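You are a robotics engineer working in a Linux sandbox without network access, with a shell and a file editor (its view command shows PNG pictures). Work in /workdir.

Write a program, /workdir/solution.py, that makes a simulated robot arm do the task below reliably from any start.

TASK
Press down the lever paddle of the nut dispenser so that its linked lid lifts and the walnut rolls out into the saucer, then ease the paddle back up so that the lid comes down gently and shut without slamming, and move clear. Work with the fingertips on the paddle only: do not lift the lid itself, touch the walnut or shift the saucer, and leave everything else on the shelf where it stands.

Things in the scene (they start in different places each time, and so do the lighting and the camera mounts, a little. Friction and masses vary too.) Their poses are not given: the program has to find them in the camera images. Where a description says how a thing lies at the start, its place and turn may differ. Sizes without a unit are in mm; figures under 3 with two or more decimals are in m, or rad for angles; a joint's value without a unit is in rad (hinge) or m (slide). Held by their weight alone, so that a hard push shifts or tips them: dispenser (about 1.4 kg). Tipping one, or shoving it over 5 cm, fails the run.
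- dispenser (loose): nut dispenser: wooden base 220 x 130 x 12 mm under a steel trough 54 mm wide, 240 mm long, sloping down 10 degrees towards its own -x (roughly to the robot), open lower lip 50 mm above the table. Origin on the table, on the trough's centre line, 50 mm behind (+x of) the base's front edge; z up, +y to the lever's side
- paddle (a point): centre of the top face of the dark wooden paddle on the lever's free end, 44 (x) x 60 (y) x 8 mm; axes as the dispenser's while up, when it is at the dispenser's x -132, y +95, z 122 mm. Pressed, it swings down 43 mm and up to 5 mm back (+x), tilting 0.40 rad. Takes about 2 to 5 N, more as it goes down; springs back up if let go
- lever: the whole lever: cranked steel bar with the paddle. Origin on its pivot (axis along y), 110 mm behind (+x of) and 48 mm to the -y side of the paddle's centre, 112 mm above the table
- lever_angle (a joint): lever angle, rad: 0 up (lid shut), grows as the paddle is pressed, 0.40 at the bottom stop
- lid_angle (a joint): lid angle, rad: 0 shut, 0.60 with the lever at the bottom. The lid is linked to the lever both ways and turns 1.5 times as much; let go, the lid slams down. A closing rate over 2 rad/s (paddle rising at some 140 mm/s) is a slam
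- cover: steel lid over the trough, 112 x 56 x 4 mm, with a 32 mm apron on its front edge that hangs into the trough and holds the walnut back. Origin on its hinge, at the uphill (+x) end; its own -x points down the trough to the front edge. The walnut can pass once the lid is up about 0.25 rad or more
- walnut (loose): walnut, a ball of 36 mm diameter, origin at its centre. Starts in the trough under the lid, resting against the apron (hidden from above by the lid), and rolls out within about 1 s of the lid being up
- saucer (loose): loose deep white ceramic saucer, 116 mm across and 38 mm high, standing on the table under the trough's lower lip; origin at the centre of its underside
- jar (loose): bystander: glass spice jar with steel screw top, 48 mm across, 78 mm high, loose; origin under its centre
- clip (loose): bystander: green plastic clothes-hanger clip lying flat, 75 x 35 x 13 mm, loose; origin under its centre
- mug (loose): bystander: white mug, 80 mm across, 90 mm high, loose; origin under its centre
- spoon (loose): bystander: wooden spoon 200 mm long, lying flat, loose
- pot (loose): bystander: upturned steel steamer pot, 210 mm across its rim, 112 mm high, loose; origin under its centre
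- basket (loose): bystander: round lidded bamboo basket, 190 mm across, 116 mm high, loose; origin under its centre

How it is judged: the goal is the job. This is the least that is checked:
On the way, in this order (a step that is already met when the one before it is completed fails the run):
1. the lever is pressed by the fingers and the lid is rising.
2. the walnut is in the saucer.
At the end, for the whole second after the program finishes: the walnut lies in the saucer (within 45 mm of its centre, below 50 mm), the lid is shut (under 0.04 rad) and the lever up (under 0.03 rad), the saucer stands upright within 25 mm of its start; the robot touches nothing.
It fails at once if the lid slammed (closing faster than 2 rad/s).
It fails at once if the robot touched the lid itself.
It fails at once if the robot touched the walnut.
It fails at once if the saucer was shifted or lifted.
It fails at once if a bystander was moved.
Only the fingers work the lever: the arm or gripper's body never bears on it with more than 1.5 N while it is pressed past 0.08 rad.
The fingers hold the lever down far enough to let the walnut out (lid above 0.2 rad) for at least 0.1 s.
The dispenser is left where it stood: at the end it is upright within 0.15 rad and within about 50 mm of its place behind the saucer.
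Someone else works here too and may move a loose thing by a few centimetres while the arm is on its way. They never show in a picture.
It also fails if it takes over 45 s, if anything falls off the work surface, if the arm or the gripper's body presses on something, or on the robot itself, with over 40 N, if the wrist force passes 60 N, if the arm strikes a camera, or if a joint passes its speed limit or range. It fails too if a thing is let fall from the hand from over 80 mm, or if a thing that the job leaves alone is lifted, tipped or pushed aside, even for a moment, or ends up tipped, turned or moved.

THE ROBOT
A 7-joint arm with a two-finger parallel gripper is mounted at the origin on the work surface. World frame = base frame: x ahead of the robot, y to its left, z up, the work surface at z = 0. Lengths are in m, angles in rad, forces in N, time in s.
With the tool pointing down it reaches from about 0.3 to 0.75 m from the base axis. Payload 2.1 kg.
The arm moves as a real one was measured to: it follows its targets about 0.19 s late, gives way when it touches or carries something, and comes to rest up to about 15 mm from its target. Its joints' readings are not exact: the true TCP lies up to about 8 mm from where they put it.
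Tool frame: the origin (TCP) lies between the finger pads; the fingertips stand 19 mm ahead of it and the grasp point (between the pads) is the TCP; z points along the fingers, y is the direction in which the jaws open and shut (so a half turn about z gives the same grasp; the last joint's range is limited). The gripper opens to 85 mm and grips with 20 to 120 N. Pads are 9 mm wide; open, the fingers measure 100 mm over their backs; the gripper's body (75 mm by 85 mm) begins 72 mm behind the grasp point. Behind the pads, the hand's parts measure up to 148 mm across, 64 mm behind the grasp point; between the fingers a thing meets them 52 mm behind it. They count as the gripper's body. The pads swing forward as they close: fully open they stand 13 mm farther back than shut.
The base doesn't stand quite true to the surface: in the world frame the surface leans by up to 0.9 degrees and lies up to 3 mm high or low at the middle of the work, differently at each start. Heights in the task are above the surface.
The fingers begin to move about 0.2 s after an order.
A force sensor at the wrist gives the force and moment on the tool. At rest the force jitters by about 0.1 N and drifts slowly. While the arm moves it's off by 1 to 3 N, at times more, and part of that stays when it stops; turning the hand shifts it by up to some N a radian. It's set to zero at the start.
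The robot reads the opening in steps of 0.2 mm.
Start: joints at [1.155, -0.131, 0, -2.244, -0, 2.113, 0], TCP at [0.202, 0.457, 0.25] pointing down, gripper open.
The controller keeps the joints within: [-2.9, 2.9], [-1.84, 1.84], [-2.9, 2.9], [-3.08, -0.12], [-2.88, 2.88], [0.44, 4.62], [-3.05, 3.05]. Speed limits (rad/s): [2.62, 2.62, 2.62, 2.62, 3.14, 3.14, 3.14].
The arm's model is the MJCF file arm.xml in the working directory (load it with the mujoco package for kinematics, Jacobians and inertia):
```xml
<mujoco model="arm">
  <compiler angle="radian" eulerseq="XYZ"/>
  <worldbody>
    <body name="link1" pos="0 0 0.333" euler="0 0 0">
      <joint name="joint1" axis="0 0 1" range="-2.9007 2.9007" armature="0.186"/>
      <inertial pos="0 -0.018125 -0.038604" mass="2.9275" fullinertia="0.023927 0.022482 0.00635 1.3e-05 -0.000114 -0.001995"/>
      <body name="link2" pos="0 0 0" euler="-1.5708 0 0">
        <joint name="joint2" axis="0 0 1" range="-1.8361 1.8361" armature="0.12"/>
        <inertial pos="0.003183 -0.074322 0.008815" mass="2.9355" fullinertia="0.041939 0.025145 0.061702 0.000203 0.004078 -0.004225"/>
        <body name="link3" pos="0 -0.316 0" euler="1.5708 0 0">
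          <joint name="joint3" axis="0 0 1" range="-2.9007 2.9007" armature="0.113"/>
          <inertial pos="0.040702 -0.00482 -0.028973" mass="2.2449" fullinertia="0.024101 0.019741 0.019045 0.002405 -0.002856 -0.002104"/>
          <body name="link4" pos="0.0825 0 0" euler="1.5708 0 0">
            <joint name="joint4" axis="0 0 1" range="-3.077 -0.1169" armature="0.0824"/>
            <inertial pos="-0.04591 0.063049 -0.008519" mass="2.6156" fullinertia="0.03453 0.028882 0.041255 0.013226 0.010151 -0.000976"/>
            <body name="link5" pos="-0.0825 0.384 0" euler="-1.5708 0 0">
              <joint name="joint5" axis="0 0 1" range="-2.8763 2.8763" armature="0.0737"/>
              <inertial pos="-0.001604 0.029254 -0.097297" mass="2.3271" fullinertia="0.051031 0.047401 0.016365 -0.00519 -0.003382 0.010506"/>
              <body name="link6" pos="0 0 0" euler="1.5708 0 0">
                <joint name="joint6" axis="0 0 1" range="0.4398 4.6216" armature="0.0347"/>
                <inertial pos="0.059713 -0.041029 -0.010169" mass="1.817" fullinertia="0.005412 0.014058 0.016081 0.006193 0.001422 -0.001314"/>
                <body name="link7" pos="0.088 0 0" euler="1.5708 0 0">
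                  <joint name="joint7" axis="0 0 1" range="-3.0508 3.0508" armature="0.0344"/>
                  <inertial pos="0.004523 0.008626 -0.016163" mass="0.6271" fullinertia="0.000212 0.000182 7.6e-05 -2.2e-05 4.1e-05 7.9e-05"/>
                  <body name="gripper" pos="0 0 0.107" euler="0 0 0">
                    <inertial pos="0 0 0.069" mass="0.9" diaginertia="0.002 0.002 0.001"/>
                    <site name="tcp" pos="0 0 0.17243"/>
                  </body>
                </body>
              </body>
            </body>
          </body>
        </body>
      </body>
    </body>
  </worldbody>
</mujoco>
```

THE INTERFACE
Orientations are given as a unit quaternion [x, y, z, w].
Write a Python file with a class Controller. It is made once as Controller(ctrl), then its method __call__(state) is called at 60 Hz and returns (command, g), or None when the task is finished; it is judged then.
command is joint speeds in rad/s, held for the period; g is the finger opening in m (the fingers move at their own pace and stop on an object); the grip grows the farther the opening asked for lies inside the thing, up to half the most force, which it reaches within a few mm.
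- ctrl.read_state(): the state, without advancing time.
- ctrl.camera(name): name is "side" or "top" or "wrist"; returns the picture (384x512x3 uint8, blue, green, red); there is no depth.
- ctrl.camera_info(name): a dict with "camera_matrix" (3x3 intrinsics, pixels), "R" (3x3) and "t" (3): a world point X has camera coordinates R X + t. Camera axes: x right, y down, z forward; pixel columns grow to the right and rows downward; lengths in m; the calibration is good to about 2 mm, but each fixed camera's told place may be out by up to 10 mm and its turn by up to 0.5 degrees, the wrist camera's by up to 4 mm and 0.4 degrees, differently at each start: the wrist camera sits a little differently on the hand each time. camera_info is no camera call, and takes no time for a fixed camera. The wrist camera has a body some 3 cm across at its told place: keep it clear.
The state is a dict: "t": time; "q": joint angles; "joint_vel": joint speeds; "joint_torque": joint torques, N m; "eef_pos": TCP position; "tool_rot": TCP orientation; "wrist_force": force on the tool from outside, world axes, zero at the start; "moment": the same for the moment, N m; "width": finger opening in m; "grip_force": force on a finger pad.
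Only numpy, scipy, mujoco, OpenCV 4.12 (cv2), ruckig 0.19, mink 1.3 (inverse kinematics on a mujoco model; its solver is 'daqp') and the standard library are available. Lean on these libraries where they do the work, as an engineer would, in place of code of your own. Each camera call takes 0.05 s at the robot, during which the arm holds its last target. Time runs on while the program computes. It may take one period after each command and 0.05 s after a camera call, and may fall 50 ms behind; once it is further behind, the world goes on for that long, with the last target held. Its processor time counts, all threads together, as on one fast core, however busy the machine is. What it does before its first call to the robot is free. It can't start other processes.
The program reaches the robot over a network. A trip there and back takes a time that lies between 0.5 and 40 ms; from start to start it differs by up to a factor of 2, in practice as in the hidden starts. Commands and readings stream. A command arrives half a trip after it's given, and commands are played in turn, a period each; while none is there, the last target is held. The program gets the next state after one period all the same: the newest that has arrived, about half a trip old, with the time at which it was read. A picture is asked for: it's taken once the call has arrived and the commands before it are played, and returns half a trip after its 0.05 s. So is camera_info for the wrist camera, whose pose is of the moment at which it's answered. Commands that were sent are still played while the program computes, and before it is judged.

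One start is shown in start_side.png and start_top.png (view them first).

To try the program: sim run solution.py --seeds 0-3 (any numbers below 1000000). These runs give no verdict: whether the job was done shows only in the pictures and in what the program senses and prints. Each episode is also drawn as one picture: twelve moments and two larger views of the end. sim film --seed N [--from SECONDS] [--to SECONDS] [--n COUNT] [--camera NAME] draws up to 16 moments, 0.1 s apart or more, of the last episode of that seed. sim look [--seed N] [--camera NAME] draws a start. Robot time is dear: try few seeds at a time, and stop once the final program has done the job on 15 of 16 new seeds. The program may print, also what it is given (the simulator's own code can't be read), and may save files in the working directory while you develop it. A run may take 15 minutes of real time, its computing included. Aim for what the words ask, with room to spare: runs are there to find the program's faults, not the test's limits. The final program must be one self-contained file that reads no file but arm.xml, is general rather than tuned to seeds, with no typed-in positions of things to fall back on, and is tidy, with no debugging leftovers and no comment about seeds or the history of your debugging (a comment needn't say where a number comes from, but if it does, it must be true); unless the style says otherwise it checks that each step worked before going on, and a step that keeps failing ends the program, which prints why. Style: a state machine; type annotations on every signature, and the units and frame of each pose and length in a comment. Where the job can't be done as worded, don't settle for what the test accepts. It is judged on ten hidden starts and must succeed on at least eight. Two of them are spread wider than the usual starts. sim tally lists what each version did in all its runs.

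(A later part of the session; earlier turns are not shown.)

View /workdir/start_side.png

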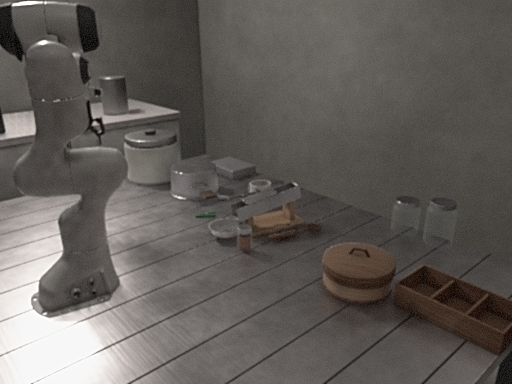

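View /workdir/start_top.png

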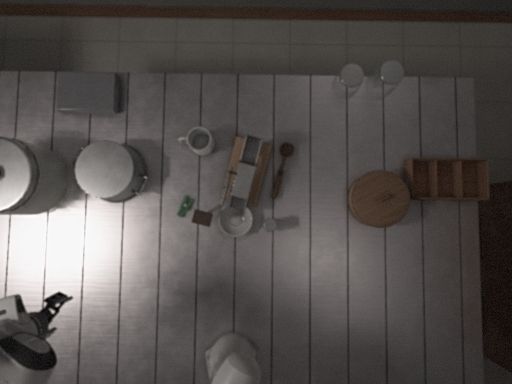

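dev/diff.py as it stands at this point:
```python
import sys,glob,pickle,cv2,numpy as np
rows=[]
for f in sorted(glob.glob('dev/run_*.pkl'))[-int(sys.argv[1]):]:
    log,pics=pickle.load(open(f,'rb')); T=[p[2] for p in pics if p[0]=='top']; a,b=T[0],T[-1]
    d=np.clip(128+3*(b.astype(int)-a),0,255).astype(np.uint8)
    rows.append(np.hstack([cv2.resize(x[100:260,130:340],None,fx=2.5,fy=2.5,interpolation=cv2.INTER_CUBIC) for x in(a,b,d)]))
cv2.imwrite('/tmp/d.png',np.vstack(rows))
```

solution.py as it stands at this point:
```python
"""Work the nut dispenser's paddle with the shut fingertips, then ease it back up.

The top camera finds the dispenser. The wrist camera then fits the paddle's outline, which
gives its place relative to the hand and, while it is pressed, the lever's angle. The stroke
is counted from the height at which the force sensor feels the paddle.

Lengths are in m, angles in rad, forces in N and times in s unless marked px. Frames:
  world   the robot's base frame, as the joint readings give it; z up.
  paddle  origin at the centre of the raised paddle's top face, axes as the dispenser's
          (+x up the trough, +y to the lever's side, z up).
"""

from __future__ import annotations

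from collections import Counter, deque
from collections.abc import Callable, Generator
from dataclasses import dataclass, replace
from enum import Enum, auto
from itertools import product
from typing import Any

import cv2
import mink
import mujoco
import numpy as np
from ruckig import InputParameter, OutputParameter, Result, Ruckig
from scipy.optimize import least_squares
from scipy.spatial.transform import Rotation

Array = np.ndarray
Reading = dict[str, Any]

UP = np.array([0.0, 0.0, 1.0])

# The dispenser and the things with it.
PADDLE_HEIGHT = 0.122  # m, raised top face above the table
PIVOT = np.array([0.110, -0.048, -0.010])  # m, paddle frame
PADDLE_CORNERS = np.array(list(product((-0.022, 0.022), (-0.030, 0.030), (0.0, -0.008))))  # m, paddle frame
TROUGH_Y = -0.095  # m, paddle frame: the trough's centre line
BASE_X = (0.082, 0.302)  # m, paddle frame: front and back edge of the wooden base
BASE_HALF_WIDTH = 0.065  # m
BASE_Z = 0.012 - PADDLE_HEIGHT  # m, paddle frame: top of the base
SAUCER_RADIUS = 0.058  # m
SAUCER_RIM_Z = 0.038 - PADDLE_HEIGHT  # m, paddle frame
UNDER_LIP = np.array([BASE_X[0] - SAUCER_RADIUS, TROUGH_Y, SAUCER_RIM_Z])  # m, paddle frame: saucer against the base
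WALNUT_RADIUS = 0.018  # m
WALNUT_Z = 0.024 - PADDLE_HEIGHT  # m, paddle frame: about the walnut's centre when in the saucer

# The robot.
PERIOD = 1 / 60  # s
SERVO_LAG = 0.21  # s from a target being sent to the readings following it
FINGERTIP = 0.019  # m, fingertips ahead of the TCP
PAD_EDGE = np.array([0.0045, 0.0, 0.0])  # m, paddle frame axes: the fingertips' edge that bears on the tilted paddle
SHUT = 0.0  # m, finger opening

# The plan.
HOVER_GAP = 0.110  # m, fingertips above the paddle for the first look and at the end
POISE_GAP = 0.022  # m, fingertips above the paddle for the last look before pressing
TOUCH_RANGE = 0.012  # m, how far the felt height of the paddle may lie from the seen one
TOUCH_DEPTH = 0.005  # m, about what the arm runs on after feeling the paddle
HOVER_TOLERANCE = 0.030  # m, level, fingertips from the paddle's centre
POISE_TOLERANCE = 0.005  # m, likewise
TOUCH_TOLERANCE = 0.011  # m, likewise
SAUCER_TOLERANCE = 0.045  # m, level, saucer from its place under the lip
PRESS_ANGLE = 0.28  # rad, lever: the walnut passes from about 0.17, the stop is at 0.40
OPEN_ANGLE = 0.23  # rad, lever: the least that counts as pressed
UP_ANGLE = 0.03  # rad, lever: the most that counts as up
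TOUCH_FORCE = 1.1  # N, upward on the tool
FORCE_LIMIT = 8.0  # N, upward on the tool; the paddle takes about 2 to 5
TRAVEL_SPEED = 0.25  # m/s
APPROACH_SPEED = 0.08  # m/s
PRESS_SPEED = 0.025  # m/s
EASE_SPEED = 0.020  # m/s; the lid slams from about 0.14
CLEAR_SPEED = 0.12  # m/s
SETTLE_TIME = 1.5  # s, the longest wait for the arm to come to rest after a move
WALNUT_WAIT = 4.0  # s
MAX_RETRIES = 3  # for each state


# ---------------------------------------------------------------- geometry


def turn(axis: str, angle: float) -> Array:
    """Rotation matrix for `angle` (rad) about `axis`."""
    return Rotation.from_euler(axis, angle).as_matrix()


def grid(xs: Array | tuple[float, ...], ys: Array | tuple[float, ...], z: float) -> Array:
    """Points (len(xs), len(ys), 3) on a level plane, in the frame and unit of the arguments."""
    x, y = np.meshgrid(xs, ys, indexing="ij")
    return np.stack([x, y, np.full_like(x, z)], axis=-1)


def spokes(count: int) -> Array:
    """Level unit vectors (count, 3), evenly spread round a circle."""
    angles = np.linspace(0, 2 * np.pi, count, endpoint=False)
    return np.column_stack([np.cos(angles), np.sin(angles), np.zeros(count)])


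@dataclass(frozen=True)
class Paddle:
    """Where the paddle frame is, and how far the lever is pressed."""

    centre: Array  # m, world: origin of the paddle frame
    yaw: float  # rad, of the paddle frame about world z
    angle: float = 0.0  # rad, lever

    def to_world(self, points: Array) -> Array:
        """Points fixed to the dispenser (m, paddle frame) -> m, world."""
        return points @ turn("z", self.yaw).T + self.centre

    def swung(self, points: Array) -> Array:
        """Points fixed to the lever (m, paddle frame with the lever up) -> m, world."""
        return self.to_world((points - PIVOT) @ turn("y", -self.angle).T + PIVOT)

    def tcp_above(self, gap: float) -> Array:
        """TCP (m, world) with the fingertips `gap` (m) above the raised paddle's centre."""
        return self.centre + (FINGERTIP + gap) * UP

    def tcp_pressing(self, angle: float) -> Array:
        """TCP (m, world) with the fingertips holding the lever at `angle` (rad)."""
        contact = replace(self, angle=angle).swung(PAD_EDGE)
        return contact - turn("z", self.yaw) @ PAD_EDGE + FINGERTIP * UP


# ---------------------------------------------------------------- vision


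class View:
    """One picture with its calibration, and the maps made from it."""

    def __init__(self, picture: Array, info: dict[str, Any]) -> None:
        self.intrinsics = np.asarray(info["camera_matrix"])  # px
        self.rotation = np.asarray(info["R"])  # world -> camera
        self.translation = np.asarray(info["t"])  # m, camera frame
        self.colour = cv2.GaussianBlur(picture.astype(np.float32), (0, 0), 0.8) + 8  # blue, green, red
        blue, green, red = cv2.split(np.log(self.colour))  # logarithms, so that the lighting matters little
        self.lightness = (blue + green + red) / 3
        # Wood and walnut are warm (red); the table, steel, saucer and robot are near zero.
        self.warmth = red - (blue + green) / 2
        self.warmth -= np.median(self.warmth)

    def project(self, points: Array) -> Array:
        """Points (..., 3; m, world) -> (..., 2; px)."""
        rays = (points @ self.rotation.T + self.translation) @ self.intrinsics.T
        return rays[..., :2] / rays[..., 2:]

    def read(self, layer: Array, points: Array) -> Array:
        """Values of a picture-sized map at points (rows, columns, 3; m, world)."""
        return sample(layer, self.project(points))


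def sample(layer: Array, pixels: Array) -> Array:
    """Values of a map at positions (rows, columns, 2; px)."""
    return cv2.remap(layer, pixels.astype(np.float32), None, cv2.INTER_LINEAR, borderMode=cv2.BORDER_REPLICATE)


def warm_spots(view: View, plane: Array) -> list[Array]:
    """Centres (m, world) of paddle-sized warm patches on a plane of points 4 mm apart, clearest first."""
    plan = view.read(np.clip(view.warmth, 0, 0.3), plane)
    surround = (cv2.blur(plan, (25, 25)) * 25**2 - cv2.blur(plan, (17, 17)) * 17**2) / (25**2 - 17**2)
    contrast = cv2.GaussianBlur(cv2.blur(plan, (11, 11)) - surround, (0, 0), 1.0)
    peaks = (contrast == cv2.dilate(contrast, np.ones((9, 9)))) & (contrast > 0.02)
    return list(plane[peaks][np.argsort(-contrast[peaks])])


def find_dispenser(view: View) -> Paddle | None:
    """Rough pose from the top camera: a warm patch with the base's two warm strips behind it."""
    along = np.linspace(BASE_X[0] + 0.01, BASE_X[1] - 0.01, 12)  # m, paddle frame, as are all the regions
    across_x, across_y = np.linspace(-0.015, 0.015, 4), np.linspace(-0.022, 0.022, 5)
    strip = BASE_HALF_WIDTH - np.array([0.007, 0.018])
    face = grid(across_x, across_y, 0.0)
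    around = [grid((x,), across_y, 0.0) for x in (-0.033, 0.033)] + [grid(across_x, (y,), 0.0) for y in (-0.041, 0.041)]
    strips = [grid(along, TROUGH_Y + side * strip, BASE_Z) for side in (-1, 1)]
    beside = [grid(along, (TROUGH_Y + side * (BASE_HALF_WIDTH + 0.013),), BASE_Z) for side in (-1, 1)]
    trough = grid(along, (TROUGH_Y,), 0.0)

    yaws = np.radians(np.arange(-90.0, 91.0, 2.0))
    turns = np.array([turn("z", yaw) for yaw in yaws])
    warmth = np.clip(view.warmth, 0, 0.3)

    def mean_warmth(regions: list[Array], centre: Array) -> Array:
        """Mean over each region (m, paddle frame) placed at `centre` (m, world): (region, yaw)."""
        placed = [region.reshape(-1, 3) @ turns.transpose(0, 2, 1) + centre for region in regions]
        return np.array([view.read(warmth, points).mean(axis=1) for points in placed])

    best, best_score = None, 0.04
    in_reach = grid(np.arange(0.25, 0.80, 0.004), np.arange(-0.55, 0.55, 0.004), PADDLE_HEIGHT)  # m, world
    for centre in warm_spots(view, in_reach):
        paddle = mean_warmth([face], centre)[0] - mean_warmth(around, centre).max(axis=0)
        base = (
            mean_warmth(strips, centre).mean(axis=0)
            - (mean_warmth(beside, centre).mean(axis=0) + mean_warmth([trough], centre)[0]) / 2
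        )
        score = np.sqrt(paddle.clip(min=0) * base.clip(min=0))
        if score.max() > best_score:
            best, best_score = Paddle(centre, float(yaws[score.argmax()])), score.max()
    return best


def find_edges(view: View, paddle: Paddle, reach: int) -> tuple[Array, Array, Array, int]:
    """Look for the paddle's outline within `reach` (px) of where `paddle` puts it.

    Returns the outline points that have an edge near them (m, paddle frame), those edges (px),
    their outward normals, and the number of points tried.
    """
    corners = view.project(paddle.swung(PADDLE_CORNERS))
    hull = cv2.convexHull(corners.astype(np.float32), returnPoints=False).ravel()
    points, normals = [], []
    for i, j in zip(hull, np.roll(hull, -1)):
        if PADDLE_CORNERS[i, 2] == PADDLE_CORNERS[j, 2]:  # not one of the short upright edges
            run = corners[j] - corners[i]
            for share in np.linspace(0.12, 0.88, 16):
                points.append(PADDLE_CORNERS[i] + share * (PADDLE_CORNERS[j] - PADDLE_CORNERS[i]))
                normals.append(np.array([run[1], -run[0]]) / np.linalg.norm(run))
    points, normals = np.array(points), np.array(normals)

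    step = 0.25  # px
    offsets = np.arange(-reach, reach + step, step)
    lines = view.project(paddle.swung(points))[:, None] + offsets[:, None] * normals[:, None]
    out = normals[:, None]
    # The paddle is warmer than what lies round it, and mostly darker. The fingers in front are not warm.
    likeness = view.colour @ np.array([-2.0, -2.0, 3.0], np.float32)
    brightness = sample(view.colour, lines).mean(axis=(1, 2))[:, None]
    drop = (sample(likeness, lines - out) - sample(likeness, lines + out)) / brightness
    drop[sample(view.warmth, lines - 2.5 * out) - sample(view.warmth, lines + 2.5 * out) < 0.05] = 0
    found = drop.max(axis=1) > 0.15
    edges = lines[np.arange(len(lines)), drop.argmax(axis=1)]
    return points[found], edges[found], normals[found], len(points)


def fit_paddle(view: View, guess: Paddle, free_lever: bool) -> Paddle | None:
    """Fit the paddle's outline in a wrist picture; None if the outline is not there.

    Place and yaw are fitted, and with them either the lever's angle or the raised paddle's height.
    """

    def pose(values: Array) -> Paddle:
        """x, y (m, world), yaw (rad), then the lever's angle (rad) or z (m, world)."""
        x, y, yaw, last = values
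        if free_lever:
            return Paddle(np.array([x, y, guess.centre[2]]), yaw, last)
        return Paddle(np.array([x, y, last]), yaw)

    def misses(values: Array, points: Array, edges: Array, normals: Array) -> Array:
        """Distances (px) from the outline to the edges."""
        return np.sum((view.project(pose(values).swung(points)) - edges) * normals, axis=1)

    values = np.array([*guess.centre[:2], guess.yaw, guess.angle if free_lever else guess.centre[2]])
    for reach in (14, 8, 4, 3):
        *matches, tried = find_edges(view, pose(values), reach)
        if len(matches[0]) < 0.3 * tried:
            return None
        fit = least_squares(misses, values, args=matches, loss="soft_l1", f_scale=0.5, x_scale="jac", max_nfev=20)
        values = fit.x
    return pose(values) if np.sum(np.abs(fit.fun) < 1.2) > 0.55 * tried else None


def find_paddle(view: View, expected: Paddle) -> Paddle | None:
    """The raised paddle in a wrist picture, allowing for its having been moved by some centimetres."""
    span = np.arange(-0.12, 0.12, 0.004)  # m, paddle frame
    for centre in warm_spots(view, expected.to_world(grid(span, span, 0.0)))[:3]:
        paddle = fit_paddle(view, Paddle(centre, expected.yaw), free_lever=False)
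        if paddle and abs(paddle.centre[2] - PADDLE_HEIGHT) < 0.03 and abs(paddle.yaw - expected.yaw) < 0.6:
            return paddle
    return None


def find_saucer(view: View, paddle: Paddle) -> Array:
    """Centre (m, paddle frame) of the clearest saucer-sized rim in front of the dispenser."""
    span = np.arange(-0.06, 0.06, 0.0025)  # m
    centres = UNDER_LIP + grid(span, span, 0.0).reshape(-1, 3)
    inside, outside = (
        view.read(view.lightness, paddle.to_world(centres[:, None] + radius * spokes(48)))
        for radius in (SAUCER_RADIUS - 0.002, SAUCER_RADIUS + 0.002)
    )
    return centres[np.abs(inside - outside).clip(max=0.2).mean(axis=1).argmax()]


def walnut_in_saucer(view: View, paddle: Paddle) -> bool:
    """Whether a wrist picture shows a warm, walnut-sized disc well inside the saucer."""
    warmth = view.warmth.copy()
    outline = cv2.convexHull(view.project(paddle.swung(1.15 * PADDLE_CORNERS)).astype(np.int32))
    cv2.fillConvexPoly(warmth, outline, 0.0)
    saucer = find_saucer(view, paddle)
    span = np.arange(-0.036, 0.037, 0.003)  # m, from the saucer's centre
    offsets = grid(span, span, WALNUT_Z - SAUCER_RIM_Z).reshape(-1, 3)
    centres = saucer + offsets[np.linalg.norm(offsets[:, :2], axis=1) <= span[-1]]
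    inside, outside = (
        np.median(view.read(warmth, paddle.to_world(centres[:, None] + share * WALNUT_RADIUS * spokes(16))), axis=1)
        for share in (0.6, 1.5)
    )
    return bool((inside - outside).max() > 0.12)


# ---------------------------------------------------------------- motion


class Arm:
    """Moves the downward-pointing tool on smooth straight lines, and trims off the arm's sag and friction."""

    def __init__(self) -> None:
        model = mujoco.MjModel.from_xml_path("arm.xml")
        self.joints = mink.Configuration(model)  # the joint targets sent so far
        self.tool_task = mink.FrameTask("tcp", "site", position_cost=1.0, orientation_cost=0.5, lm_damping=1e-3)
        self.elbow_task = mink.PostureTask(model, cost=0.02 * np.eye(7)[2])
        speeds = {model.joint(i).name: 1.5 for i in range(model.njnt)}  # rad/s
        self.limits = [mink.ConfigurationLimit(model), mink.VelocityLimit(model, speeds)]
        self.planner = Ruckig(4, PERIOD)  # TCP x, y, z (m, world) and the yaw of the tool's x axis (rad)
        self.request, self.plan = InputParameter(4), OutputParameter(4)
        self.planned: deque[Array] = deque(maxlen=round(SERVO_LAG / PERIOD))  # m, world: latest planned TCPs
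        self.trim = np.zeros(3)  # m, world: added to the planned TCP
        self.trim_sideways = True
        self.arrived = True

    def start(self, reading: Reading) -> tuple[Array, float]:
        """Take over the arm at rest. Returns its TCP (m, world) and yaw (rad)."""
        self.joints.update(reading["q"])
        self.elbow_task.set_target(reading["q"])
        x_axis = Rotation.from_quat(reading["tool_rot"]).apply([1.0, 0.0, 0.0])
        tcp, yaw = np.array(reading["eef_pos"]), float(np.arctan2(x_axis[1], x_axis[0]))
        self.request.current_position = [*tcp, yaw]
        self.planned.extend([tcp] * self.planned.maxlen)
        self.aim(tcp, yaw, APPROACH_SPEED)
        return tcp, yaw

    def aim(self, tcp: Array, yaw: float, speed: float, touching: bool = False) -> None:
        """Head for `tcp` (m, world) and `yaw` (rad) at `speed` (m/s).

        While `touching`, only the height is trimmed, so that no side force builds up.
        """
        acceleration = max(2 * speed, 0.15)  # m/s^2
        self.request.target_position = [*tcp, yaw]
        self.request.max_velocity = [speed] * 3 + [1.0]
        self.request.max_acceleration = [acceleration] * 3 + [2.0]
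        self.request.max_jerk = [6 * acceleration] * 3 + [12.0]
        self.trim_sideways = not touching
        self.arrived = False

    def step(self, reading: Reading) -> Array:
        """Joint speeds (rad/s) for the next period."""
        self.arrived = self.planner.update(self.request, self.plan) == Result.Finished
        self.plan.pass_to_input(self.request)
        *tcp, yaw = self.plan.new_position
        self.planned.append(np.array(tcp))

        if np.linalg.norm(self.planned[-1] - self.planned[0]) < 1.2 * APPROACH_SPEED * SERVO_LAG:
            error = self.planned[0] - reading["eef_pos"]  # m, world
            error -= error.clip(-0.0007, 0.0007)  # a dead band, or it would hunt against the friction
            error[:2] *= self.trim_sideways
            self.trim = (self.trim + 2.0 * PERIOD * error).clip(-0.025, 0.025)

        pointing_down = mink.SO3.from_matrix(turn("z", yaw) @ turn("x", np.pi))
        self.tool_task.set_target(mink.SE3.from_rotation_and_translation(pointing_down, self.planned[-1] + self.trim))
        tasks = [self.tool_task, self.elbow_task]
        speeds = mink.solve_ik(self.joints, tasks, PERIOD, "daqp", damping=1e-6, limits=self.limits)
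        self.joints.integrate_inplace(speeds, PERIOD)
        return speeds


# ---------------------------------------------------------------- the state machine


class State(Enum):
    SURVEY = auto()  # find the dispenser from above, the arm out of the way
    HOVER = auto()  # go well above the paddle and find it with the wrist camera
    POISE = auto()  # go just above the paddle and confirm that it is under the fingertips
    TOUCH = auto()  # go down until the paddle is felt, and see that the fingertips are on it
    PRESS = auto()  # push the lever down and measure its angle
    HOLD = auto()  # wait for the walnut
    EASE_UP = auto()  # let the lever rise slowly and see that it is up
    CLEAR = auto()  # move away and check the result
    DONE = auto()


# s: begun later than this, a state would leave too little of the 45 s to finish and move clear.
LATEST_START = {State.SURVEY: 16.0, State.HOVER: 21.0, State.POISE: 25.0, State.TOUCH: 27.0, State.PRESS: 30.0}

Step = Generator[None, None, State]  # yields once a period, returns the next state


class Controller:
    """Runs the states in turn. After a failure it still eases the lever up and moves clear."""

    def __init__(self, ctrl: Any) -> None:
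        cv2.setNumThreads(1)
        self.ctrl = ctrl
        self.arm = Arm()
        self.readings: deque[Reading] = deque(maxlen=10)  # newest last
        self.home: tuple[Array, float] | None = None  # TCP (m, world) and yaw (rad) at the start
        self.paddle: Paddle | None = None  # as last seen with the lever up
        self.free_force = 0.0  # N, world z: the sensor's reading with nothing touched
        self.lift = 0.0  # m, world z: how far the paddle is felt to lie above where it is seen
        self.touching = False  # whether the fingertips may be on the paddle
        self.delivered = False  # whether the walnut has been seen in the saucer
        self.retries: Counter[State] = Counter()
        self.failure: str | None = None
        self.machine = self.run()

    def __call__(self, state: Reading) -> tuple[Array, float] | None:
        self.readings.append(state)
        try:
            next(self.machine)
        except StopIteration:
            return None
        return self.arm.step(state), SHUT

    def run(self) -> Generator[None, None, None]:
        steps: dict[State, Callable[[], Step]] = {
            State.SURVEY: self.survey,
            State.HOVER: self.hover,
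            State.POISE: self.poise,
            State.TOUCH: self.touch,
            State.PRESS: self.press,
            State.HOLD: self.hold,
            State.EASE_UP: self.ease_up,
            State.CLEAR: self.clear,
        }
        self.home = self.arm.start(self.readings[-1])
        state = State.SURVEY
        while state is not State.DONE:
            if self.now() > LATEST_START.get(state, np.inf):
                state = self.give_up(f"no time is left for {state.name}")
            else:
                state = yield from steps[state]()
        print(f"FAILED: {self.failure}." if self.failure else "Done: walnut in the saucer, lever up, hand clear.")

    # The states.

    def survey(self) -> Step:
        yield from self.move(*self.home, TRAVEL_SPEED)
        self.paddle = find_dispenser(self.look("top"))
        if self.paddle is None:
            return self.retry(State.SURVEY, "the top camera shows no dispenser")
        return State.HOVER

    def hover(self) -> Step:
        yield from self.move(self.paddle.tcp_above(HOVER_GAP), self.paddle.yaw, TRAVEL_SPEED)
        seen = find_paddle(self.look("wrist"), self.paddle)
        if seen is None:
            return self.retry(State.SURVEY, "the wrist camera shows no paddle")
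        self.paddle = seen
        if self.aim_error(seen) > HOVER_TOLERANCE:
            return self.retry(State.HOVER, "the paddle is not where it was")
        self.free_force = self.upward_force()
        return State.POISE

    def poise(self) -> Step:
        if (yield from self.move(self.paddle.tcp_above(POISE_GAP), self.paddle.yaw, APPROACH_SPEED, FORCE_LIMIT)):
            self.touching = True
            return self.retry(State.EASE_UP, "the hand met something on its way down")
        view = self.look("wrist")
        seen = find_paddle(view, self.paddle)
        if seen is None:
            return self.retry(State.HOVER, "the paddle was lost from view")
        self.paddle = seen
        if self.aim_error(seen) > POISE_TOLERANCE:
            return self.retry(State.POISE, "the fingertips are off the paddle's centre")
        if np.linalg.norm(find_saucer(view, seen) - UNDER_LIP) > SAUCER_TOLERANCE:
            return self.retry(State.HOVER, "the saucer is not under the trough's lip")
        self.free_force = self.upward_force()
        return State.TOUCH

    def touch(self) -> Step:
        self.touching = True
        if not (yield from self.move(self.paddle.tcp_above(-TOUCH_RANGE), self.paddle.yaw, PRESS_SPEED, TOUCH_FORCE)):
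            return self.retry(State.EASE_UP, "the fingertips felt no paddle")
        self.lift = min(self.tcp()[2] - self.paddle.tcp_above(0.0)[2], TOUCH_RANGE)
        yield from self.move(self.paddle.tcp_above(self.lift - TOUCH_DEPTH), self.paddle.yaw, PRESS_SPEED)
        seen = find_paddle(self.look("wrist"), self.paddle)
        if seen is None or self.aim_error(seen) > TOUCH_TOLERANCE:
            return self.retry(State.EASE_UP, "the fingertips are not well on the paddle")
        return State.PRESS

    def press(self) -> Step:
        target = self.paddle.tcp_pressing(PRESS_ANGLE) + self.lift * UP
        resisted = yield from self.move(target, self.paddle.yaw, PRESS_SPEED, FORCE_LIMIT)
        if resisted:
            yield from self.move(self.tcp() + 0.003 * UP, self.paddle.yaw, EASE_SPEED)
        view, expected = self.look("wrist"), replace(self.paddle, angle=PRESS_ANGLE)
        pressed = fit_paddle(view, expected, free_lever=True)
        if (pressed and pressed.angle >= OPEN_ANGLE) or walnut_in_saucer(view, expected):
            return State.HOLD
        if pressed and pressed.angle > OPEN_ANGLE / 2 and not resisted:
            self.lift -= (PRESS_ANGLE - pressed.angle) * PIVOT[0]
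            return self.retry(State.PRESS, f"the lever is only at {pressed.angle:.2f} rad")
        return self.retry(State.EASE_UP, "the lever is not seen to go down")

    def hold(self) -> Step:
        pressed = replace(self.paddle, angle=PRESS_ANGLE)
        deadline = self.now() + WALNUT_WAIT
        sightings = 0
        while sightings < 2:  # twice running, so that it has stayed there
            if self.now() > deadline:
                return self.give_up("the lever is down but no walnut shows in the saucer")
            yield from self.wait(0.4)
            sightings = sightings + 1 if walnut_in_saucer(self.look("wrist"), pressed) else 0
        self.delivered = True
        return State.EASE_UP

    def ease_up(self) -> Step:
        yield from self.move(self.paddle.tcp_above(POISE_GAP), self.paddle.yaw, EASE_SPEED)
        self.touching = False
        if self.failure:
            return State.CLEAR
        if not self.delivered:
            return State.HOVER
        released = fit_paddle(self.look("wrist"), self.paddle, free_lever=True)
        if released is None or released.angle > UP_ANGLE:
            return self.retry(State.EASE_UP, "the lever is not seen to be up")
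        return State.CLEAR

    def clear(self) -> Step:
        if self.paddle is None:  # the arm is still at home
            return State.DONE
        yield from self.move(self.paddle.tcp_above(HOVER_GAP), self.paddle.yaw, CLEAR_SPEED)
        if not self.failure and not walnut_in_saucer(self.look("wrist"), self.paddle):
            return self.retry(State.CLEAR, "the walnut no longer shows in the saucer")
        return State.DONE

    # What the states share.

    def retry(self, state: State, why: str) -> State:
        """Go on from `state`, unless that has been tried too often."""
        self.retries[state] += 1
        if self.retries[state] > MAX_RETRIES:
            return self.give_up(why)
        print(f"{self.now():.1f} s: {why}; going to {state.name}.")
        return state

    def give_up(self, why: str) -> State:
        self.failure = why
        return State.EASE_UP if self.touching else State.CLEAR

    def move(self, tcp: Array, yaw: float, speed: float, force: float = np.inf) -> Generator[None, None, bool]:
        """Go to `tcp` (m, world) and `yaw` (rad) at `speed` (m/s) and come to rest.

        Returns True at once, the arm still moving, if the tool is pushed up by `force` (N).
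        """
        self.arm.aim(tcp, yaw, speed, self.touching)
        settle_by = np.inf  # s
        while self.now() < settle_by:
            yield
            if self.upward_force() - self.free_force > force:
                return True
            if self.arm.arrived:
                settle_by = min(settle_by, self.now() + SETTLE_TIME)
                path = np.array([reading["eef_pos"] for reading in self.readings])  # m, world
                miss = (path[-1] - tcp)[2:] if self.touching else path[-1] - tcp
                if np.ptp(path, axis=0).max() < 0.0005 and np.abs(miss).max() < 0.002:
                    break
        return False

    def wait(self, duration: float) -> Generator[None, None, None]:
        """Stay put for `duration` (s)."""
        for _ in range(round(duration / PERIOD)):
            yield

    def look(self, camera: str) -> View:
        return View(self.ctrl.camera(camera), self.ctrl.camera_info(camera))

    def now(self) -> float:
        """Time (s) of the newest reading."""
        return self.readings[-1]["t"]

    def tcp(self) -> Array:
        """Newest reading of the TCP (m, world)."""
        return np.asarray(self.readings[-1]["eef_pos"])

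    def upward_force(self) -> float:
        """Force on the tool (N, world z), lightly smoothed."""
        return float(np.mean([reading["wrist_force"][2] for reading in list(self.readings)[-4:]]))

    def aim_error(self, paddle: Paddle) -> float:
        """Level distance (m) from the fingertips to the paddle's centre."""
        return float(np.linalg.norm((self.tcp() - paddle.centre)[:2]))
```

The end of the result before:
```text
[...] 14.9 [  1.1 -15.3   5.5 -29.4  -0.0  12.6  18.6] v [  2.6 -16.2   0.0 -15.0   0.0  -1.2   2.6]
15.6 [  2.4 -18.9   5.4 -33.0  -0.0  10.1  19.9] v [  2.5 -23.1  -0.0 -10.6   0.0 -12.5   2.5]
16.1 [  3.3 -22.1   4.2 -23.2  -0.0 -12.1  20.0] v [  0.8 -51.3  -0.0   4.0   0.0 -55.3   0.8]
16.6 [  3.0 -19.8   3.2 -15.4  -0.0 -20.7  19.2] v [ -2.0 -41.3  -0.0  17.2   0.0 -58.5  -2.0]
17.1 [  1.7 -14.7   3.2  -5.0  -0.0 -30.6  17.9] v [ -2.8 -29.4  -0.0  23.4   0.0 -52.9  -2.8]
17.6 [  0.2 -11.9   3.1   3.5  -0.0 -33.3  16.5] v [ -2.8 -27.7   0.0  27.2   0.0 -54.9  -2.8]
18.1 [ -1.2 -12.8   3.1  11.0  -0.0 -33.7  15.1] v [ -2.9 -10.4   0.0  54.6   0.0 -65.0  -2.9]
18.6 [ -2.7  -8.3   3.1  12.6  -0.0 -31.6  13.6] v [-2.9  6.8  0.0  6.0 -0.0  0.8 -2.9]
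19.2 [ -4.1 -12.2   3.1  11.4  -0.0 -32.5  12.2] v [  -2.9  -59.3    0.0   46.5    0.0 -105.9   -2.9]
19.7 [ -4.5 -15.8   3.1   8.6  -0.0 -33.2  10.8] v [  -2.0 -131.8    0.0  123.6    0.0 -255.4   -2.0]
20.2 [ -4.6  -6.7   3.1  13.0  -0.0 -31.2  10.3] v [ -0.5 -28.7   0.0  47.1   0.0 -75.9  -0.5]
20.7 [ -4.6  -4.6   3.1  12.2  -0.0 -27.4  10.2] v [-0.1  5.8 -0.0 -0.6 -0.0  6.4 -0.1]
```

```bash
cd /workdir; cat > dev/dz.py <<'E'
import sys,glob,pickle; sys.path.insert(0,'.')
from solution import *
np.set_printoptions(precision=1,suppress=True,linewidth=200,floatmode='fixed',sign=' ')
for f in sorted(glob.glob('dev/run_*.pkl')):
    log,pics=pickle.load(open(f,'rb')); A=Arm(); A.elbow_task.set_target(log[0][1]['q'])
    def qc(l,yaw):
        A.joints.update(l[1]['q']*[1,1,0,1,0,1,1])
        A.tool_task.set_target(mink.SE3.from_rotation_and_translation(mink.SO3.from_matrix(turn('z',yaw)@turn('x',np.pi)),l[2]+l[3]))
        for _ in range(15): A.joints.integrate_inplace(mink.solve_ik(A.joints,[A.tool_task,A.elbow_task],1,'daqp',damping=1e-6),1)
        return A.joints.q
    yaw=[p for p in pics if p[1]=='press'][0][5][1]
    def lag(ph,z0,z1):
        c=[p for p in pics if p[1]=='press'][0][5][0]
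        I=[i for i,l in enumerate(log[:-13]) if l[0]==ph and z0<l[2][2]-c[2]<z1][-25:]
        return np.mean([qc(log[i],yaw)-log[i+12][1]['q'] for i in I],0)*1e3
    d,u=lag('poise',.05,.1),lag('clear',.06,.11)
    print(d[[1,3,5]],u[[1,3,5]],'half',(d-u)[[1,3,5]]/2)
E
python dev/dz.py
```

```text
[ 1.7 -4.1 15.6] [-15.3   9.3 -33.6] half [ 8.5 -6.7 24.6]
[ 0.7 -3.9 14.2] [-15.8   7.5 -31.9] half [ 8.2 -5.7 23.1]
[-1.0 -5.2 14.8] [-14.6   7.8 -31.3] half [ 6.8 -6.5 23.0]
[ 2.6 -4.6 16.7] [-20.4   8.2 -35.2] half [11.5 -6.4 25.9]
[ 1.8 -4.5 15.5] [-20.4   7.4 -33.5] half [11.1 -6.0 24.5]
[-2.2 -7.8 17.1] [-14.7   9.3 -32.9] half [ 6.3 -8.5 25.0]
[-2.9 -8.5 17.3] [-13.5   9.7 -32.2] half [ 5.3 -9.1 24.8]
[-0.6 -6.0 16.5] [-15.4   9.2 -33.1] half [ 7.4 -7.6 24.8]
[ 19.3  24.1   1.6] [-18.4   8.7 -34.9] half [ 18.9   7.7  18.2]
[-2.4 -7.8 17.1] [-13.5   9.6 -32.2] half [ 5.5 -8.7 24.7]
[ 1.4 -4.6 16.4] [-16.2   9.3 -33.4] half [ 8.8 -7.0 24.9]
```

```bash
cd /workdir; cp solution.py dev/before_slack.py; python - <<'E'
s=open('solution.py').read()
def rep(a,b):
    global s
    assert s.count(a)==1,a
    s=s.replace(a,b)
rep("FINGERTIP = 0.019 ","DEAD_ZONE = np.array([0, 0.006, 0, 0.0065, 0, 0.021, 0])  # rad, each way: target travel lost to joint friction\nFINGERTIP = 0.019 ")
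rep("# the joint targets sent so far","# the joint angles wanted\n        self.lead = np.zeros(7)  # rad: how far the targets sent run ahead of them")
rep('''        self.joints.integrate_inplace(speeds, PERIOD)
        return speeds
''','''        self.joints.integrate_inplace(speeds, PERIOD)

        # Cross each dead zone quickly on reversal: joints that break free in turn push the paddle sideways.
        lead = (self.lead + (6 * speeds).clip(-0.4, 0.4) * PERIOD).clip(-DEAD_ZONE, DEAD_ZONE)
        crossing, self.lead = (lead - self.lead) / PERIOD, lead
        return speeds + crossing
''')
open('solution.py','w').write(s)
E
cat solution.py dev/tail.py dev/fault.py > dev/logged.py; echo "FAULTS={}" >> dev/logged.py; sim run dev/logged.py --seeds 19,21,6; python dev/ana.py 3; python dev/diff.py 3; python dev/ser.py -1 | cut -c1-125
```

View /tmp/d.png

```text
seed 19: ran (15.67 s)
  peaks (forces smoothed over 0.04 s; joint_speed as a share of its limit): {'wrist_N': 3.26, 'joint_speed': 0.21}
  printed:
    Done: walnut in the saucer, lever up, hand clear.
seed 21: ran (16.2 s)
  peaks (forces smoothed over 0.04 s; joint_speed as a share of its limit): {'wrist_N': 2.8, 'joint_speed': 0.24}
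  printed:
    Done: walnut in the saucer, lever up, hand clear.
seed 6: ran (16.78 s)
  peaks (forces smoothed over 0.04 s; joint_speed as a share of its limit): {'wrist_N': 3.26, 'joint_speed': 0.24}
  printed:
    Done: walnut in the saucer, lever up, hand clear.
seed 6 drawn, picture: /workdir/pics/film_17_6.png
seed 19 drawn, picture: /workdir/pics/film_17_19.png
seed 21 drawn, picture: /workdir/pics/film_17_21.png
3 run
46010639.pkl T=14.8
  top (array([590.,  38., 122.]), -0.7)
    3.4 hover    [589.   24.7 123.4] yaw -0.69 ang 0.000 tcp [  2.6  13.2 128.7] saucer [ 19.  -92.5] False F [ 0.1 -0.8 -0.2]
    5.5 poise    [587.8  26.1 124.2] yaw -0.69 ang 0.000 tcp [ 1.2 -0.6 39. ] saucer [ 19.  -92.5] False F [ 0.1 -0.2  0.2]
    7.4 touch    [587.4  26.7 124.2] yaw -0.69 ang 0.053 tcp [ 0.2 -1.  14.5] saucer [ 19.  -92.5] False F [-1.2 -0.4  2. ]
    9.1 press    [587.1  26.8 124.2] yaw -0.68 ang 0.277 tcp [ 1.6 -1.9 -8.9] saucer [ 19.  -92.5] True F [-0.6 -1.4  2.4]
    9.6 hold     [587.   26.9 124.2] yaw -0.69 ang 0.276 tcp [ 1.7 -1.9 -8.8] saucer [ 19. -95.] True F [-0.9 -1.2  2.6]
   10.0 hold     [587.1  26.9 124.2] yaw -0.69 ang 0.277 tcp [ 1.6 -1.9 -8.8] saucer [ 19. -95.] True F [-0.8 -1.3  2.8]
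   13.1 ease_up  [587.9  26.1 124.2] yaw -0.69 ang -0.001 tcp [ 0.2 -0.4 41.2] saucer [ 19.  -92.5] True F [-0.2 -0.5 -0. ]
   14.8 clear    [589.   24.8 124.2] yaw -0.69 ang -0.001 tcp [ -1.6   0.9 130.6] saucer [ 19.  -92.5] True F [-0.  -0.5  0.1]
  top (array([550., -38., 122.]), -0.73)
   press max|vz| 29 mm/s dF max [1.1 1.5 1.1]
   ease_up max|vz| 29 mm/s dF max [1.9 1.3 2.8]
48994342.pkl T=15.4
  top (array([502., 146., 122.]), -0.24)
    3.0 hover    [514.1 147.7 128.5] yaw -0.24 ang 0.000 tcp [-11.5  -2.  122.9] saucer [ 19. -95.] False F [ 0.7 -1.5  0.1]
    6.0 poise    [512.6 149.  127.7] yaw -0.25 ang 0.000 tcp [ 3.4  0.4 43. ] saucer [ 19. -95.] False F [ 0.6 -1.2  0.1]
    8.0 touch    [512.3 150.  127.7] yaw -0.25 ang 0.045 tcp [-3.  -2.5 14.1] saucer [ 19. -95.] False F [-0.3 -0.8  3.1]
    9.6 press    [512.  150.5 127.7] yaw -0.25 ang 0.273 tcp [ -1.3  -2.9 -10. ] saucer [ 19. -95.] True F [ 0.3 -2.4  3.3]
   10.1 hold     [511.9 150.5 127.7] yaw -0.26 ang 0.273 tcp [ -1.2  -2.9 -10. ] saucer [ 21.5 -95. ] True F [-0.1 -2.5  3.2]
   10.5 hold     [512.  150.5 127.7] yaw -0.26 ang 0.273 tcp [ -1.3  -2.9 -10. ] saucer [ 19. -95.] True F [ 0.1 -2.2  3.4]
   13.7 ease_up  [512.7 149.6 127.7] yaw -0.26 ang -0.010 tcp [-3.  -1.9 41.2] saucer [ 24.  -97.5] True F [ 0.6 -1.6 -0.2]
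   15.4 clear    [514.8 147.5 127.7] yaw -0.25 ang 0.005 tcp [ -3.1   0.8 130.7] saucer [ 19. -95.] True F [ 0.8 -1.3  0. ]
  top (array([494.,  42., 122.]), -0.21)
   press max|vz| 29 mm/s dF max [0.8 1.8 1. ]
   ease_up max|vz| 31 mm/s dF max [2.1 1.5 3.6]
48562800.pkl T=14.3
  top (array([586., 206., 122.]), -0.49)
    3.1 hover    [586.5 192.7 121.7] yaw -0.52 ang 0.000 tcp [ -0.7  12.7 129. ] saucer [ 16.5 -92.5] False F [ 0.3 -0.5  0. ]
    5.2 poise    [584.9 194.2 123.7] yaw -0.51 ang 0.000 tcp [ 1.6 -1.1 38.4] saucer [ 16.5 -92.5] False F [ 0.2 -0.4 -0.1]
    7.0 touch    [584.5 194.7 123.7] yaw -0.52 ang 0.052 tcp [ 0.8 -1.6 16.8] saucer [ 16.5 -92.5] False F [-0.9 -0.2  2.4]
    8.6 press    [584.6 195.3 123.7] yaw -0.52 ang 0.282 tcp [ 2.3 -2.6 -6.8] saucer [ 16.5 -92.5] True F [ 0.1 -1.5  2.8]
    9.1 hold     [584.6 195.3 123.7] yaw -0.52 ang 0.280 tcp [ 2.3 -2.6 -6.8] saucer [ 16.5 -92.5] True F [ 0.2 -1.4  2.7]
    9.6 hold     [584.6 195.3 123.7] yaw -0.52 ang 0.282 tcp [ 2.3 -2.6 -6.8] saucer [ 16.5 -92.5] True F [ 0.2 -1.5  2.8]
   12.6 ease_up  [584.6 194.4 123.7] yaw -0.52 ang -0.007 tcp [ 1.1 -1.4 41.2] saucer [ 16.5 -92.5] True F [ 0.2 -0.4 -0.6]
   14.3 clear    [585.8 192.7 123.7] yaw -0.52 ang 0.009 tcp [ -0.7   0.1 130.6] saucer [ 16.5 -92.5] True F [ 0.4 -0.5 -0.3]
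  top (array([582., 198., 122.]), -0.45)
   press max|vz| 29 mm/s dF max [1.5 1.7 1.3]
   ease_up max|vz| 31 mm/s dF max [2.1 1.6 3.4]
touch   5.15 plan [ 2.1 -0.5 39.0] tcp [ 1.9 -0.2 38.4] trim [-0.4  0.2  4.4] F [-0.1  0.2  0.3] tilt [-0.1 -0.2] dq [ 0.0  0
touch   5.38 plan [ 1.9 -0.4 38.1] tcp [ 2.0 -0.1 38.5] trim [-0.4  0.2  4.4] F [ 0.0  0.1  0.4] tilt [-0.1 -0.2] dq [-0.0 -0
touch   5.55 plan [ 1.7 -0.4 34.4] tcp [ 2.0 -0.1 38.3] trim [-0.4  0.2  4.4] F [-0.2  0.1  0.1] tilt [-0.1 -0.1] dq [-0.0  0
touch   5.72 plan [ 1.4 -0.3 30.3] tcp [ 1.8 -0.3 36.4] trim [-0.4  0.2  4.4] F [-0.0 -0.1  0.2] tilt [-0.0 -0.1] dq [-0.0  1
touch   5.88 plan [ 1.2 -0.3 26.1] tcp [ 1.5 -0.6 32.3] trim [-0.4  0.2  4.2] F [-0.6 -0.0  0.4] tilt [-0.0 -0.1] dq [-0.0  5
touch   6.05 plan [ 1.0 -0.2 21.9] tcp [ 1.4 -0.8 27.6] trim [-0.4  0.2  4.1] F [-0.0 -0.1 -0.3] tilt [-0.1 -0.1] dq [ -0.0  
touch   6.22 plan [ 0.8 -0.2 17.8] tcp [ 1.3 -0.9 23.1] trim [-0.4  0.2  4.1] F [-0.9 -0.1  1.7] tilt [-0.1 -0.1] dq [ -0.0  
touch   6.38 plan [ 0.6 -0.1 14.0] tcp [ 1.2 -0.9 21.2] trim [-0.4  0.2  3.9] F [-0.9  0.0  2.6] tilt [-0.0 -0.1] dq [ -0.0  
touch   6.55 plan [ 0.4 -0.1 13.1] tcp [ 1.0 -0.9 19.3] trim [-0.4  0.2  2.8] F [-1.3  0.2  2.8] tilt [ 0.0 -0.0] dq [ -0.0  
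touch   6.72 plan [ 0.2 -0.1 15.4] tcp [ 0.9 -0.8 16.7] trim [-0.4  0.2  1.6] F [-0.8  0.4  2.2] tilt [ 0.0 -0.0] dq [ -0.0  
touch   6.88 plan [ 0.0 -0.0 17.1] tcp [ 0.9 -0.8 16.6] trim [-0.4  0.2  0.9] F [-1.2 -0.1  2.4] tilt [ 0.0 -0.0] dq [ -0.0  
press   7.12 plan [ 0.1 -0.0 17.1] tcp [ 0.9 -0.8 16.8] trim [-0.4  0.2  0.8] F [-1.3 -0.5  2.4] tilt [ 0.0 -0.0] dq [ -0.0  
press   7.28 plan [ 0.2 -0.0 15.0] tcp [ 0.9 -0.8 16.8] trim [-0.4  0.2  0.8] F [-1.1 -0.2  2.5] tilt [ 0.0 -0.0] dq [ -0.0  
press   7.45 plan [ 0.4 -0.0 10.9] tcp [ 0.8 -0.8 16.3] trim [-0.4  0.2  0.8] F [-0.9  0.0  2.8] tilt [ 0.0 -0.0] dq [ -0.0  
press   7.62 plan [ 0.6 -0.0  6.8] tcp [ 0.8 -0.8 13.9] trim [-0.4  0.2  0.5] F [-0.9  0.0  2.6] tilt [ 0.0 -0.0] dq [ -0.0  
press   7.78 plan [ 0.8  0.0  2.6] tcp [ 0.8 -0.7  9.6] trim [-0.4  0.2  0.0] F [-0.9 -0.4  2.6] tilt [ 0.1  0.0] dq [ -0.0  
press   7.95 plan [ 1.0  0.0 -1.6] tcp [ 1.0 -0.5  4.9] trim [-0.4  0.2 -0.3] F [ 0.1 -1.0  2.9] tilt [ 0.1  0.0] dq [ -0.0  
press   8.12 plan [ 1.1  0.0 -5.6] tcp [ 1.3 -0.4  0.5] trim [-0.4  0.2 -0.5] F [ 0.4 -1.0  3.4] tilt [ 0.1  0.0] dq [ -0.3  
press   8.28 plan [ 1.3  0.0 -7.3] tcp [ 1.8 -0.4 -3.4] trim [-0.4  0.2 -0.7] F [ 0.3 -1.1  3.3] tilt [ 0.1  0.1] dq [ -0.8  
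press   8.45 plan [ 1.3  0.0 -7.4] tcp [ 2.3 -0.3 -6.1] trim [-0.4  0.2 -0.9] F [ 0.6 -0.9  3.1] tilt [ 0.1  0.1] dq [ -1.3  
press   8.62 plan [ 1.3  0.0 -7.4] tcp [ 2.5 -0.3 -6.8] trim [-0.4  0.2 -1.0] F [ 0.5 -1.1  3.1] tilt [ 0.1  0.1] dq [ -1.5  
hold    8.85 plan [ 1.3  0.0 -7.4] tcp [ 2.4 -0.3 -6.8] trim [-0.4  0.2 -1.0] F [ 0.5 -1.1  3.1] tilt [ 0.1  0.1] dq [ -1.5  
hold    9.02 plan [ 1.3  0.0 -7.4] tcp [ 2.4 -0.3 -6.8] trim [-0.4  0.2 -1.0] F [ 0.4 -1.0  3.1] tilt [ 0.1  0.1] dq [ -1.5  
hold    9.25 plan [ 1.3  0.0 -7.4] tcp [ 2.4 -0.3 -6.8] trim [-0.4  0.2 -1.0] F [ 0.4 -1.0  3.1] tilt [ 0.1  0.1] dq [ -1.5  
hold    9.42 plan [ 1.3  0.0 -7.4] tcp [ 2.4 -0.3 -6.8] trim [-0.4  0.2 -1.0] F [ 0.5 -1.0  3.2] tilt [ 0.1  0.1] dq [ -1.5  
ease_up 9.65 plan [ 1.3  0.0 -7.3] tcp [ 2.4 -0.3 -6.8] trim [-0.4  0.2 -1.0] F [ 0.5 -1.0  3.1] tilt [ 0.1  0.1] dq [ -1.5  
ease_up 9.82 plan [ 1.3  0.0 -6.2] tcp [ 2.4 -0.3 -6.8] trim [-0.4  0.2 -1.0] F [ 0.4 -1.0  3.2] tilt [ 0.1  0.1] dq [ -1.5  
ease_up 9.98 plan [ 1.2  0.0 -3.0] tcp [ 2.5 -0.3 -6.6] trim [-0.4  0.2 -1.0] F [ 0.0 -1.0  2.7] tilt [ 0.1  0.1] dq [ -1.5  
ease_up 10.15 plan [ 1.1  0.0  0.3] tcp [ 2.3 -0.4 -5.1] trim [-0.4  0.2 -0.8] F [-1.4 -0.5  2.6] tilt [ 0.1  0.1] dq [ -1.5 
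ease_up 10.32 plan [ 1.0  0.0  3.7] tcp [ 1.8 -0.5 -1.4] trim [-0.4  0.2 -0.6] F [-1.2 -0.5  2.4] tilt [ 0.1  0.1] dq [ -1.5 
ease_up 10.48 plan [ 0.9  0.0  7.0] tcp [ 1.3 -0.6  2.6] trim [-0.4  0.2 -0.6] F [-1.4 -0.1  2.4] tilt [ 0.1  0.1] dq [ -1.5 
ease_up 10.65 plan [  0.8   0.0  10.3] tcp [ 1.0 -0.6  6.0] trim [-0.4  0.2 -0.6] F [-1.6 -0.1  2.2] tilt [ 0.1  0.1] dq [ -1
ease_up 10.82 plan [  0.8   0.0  13.7] tcp [ 0.9 -0.7  9.2] trim [-0.4  0.2 -0.6] F [-1.6  0.2  2.0] tilt [ 0.1  0.1] dq [ -1
ease_up 10.98 plan [ 0.7 -0.0 17.0] tcp [ 0.8 -0.7 12.3] trim [-0.4  0.2 -0.6] F [-1.3 -0.3  2.2] tilt [ 0.1  0.1] dq [ -1.5 
ease_up 11.15 plan [ 0.6 -0.0 20.3] tcp [ 0.8 -0.8 15.6] trim [-0.4  0.2 -0.6] F [-0.6 -0.7  2.3] tilt [ 0.1  0.1] dq [ -1.5 
ease_up 11.32 plan [ 0.5 -0.0 23.7] tcp [ 0.8 -0.7 18.8] trim [-0.4  0.2 -0.6] F [ 0.3 -1.1  1.8] tilt [ 0.1  0.1] dq [ -1.5 
ease_up 11.48 plan [ 0.4 -0.0 27.0] tcp [ 1.0 -0.8 22.0] trim [-0.4  0.2 -0.5] F [ 0.2 -1.0  1.4] tilt [ 0.1  0.1] dq [ -1.8 
ease_up 11.65 plan [ 0.3 -0.0 30.3] tcp [ 1.2 -0.7 24.2] trim [-0.4  0.2 -0.2] F [-0.2  0.0 -0.0] tilt [ 0.1  0.1] dq [ -1.9 
ease_up 11.82 plan [ 0.2 -0.0 33.7] tcp [ 1.3 -0.6 25.5] trim [-0.4  0.2  0.6] F [ 0.1 -0.0 -0.3] tilt [ 0.1  0.1] dq [ -1.9 
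ease_up 11.98 plan [ 0.2 -0.0 37.0] tcp [ 1.4 -0.5 28.8] trim [-0.4  0.2  1.9] F [-0.3 -0.1 -0.5] tilt [ 0.0  0.0] dq [ -1.9 
ease_up 12.15 plan [ 0.1 -0.0 40.1] tcp [ 1.5 -0.4 33.7] trim [-0.4  0.2  2.8] F [ 0.1 -0.2 -0.1] tilt [ 0.1  0.1] dq [ -1.9 
ease_up 12.32 plan [ 0.0 -0.0 41.0] tcp [ 1.4 -0.4 38.4] trim [-0.4  0.2  3.1] F [-0.3  0.1 -0.0] tilt [ 0.1  0.1] dq [-1.9 -
ease_up 12.48 plan [-0.0 -0.0 41.0] tcp [ 1.3 -0.6 41.0] trim [-0.4  0.2  3.1] F [-0.0  0.1 -0.0] tilt [ 0.1  0.1] dq [-1.9 -
```

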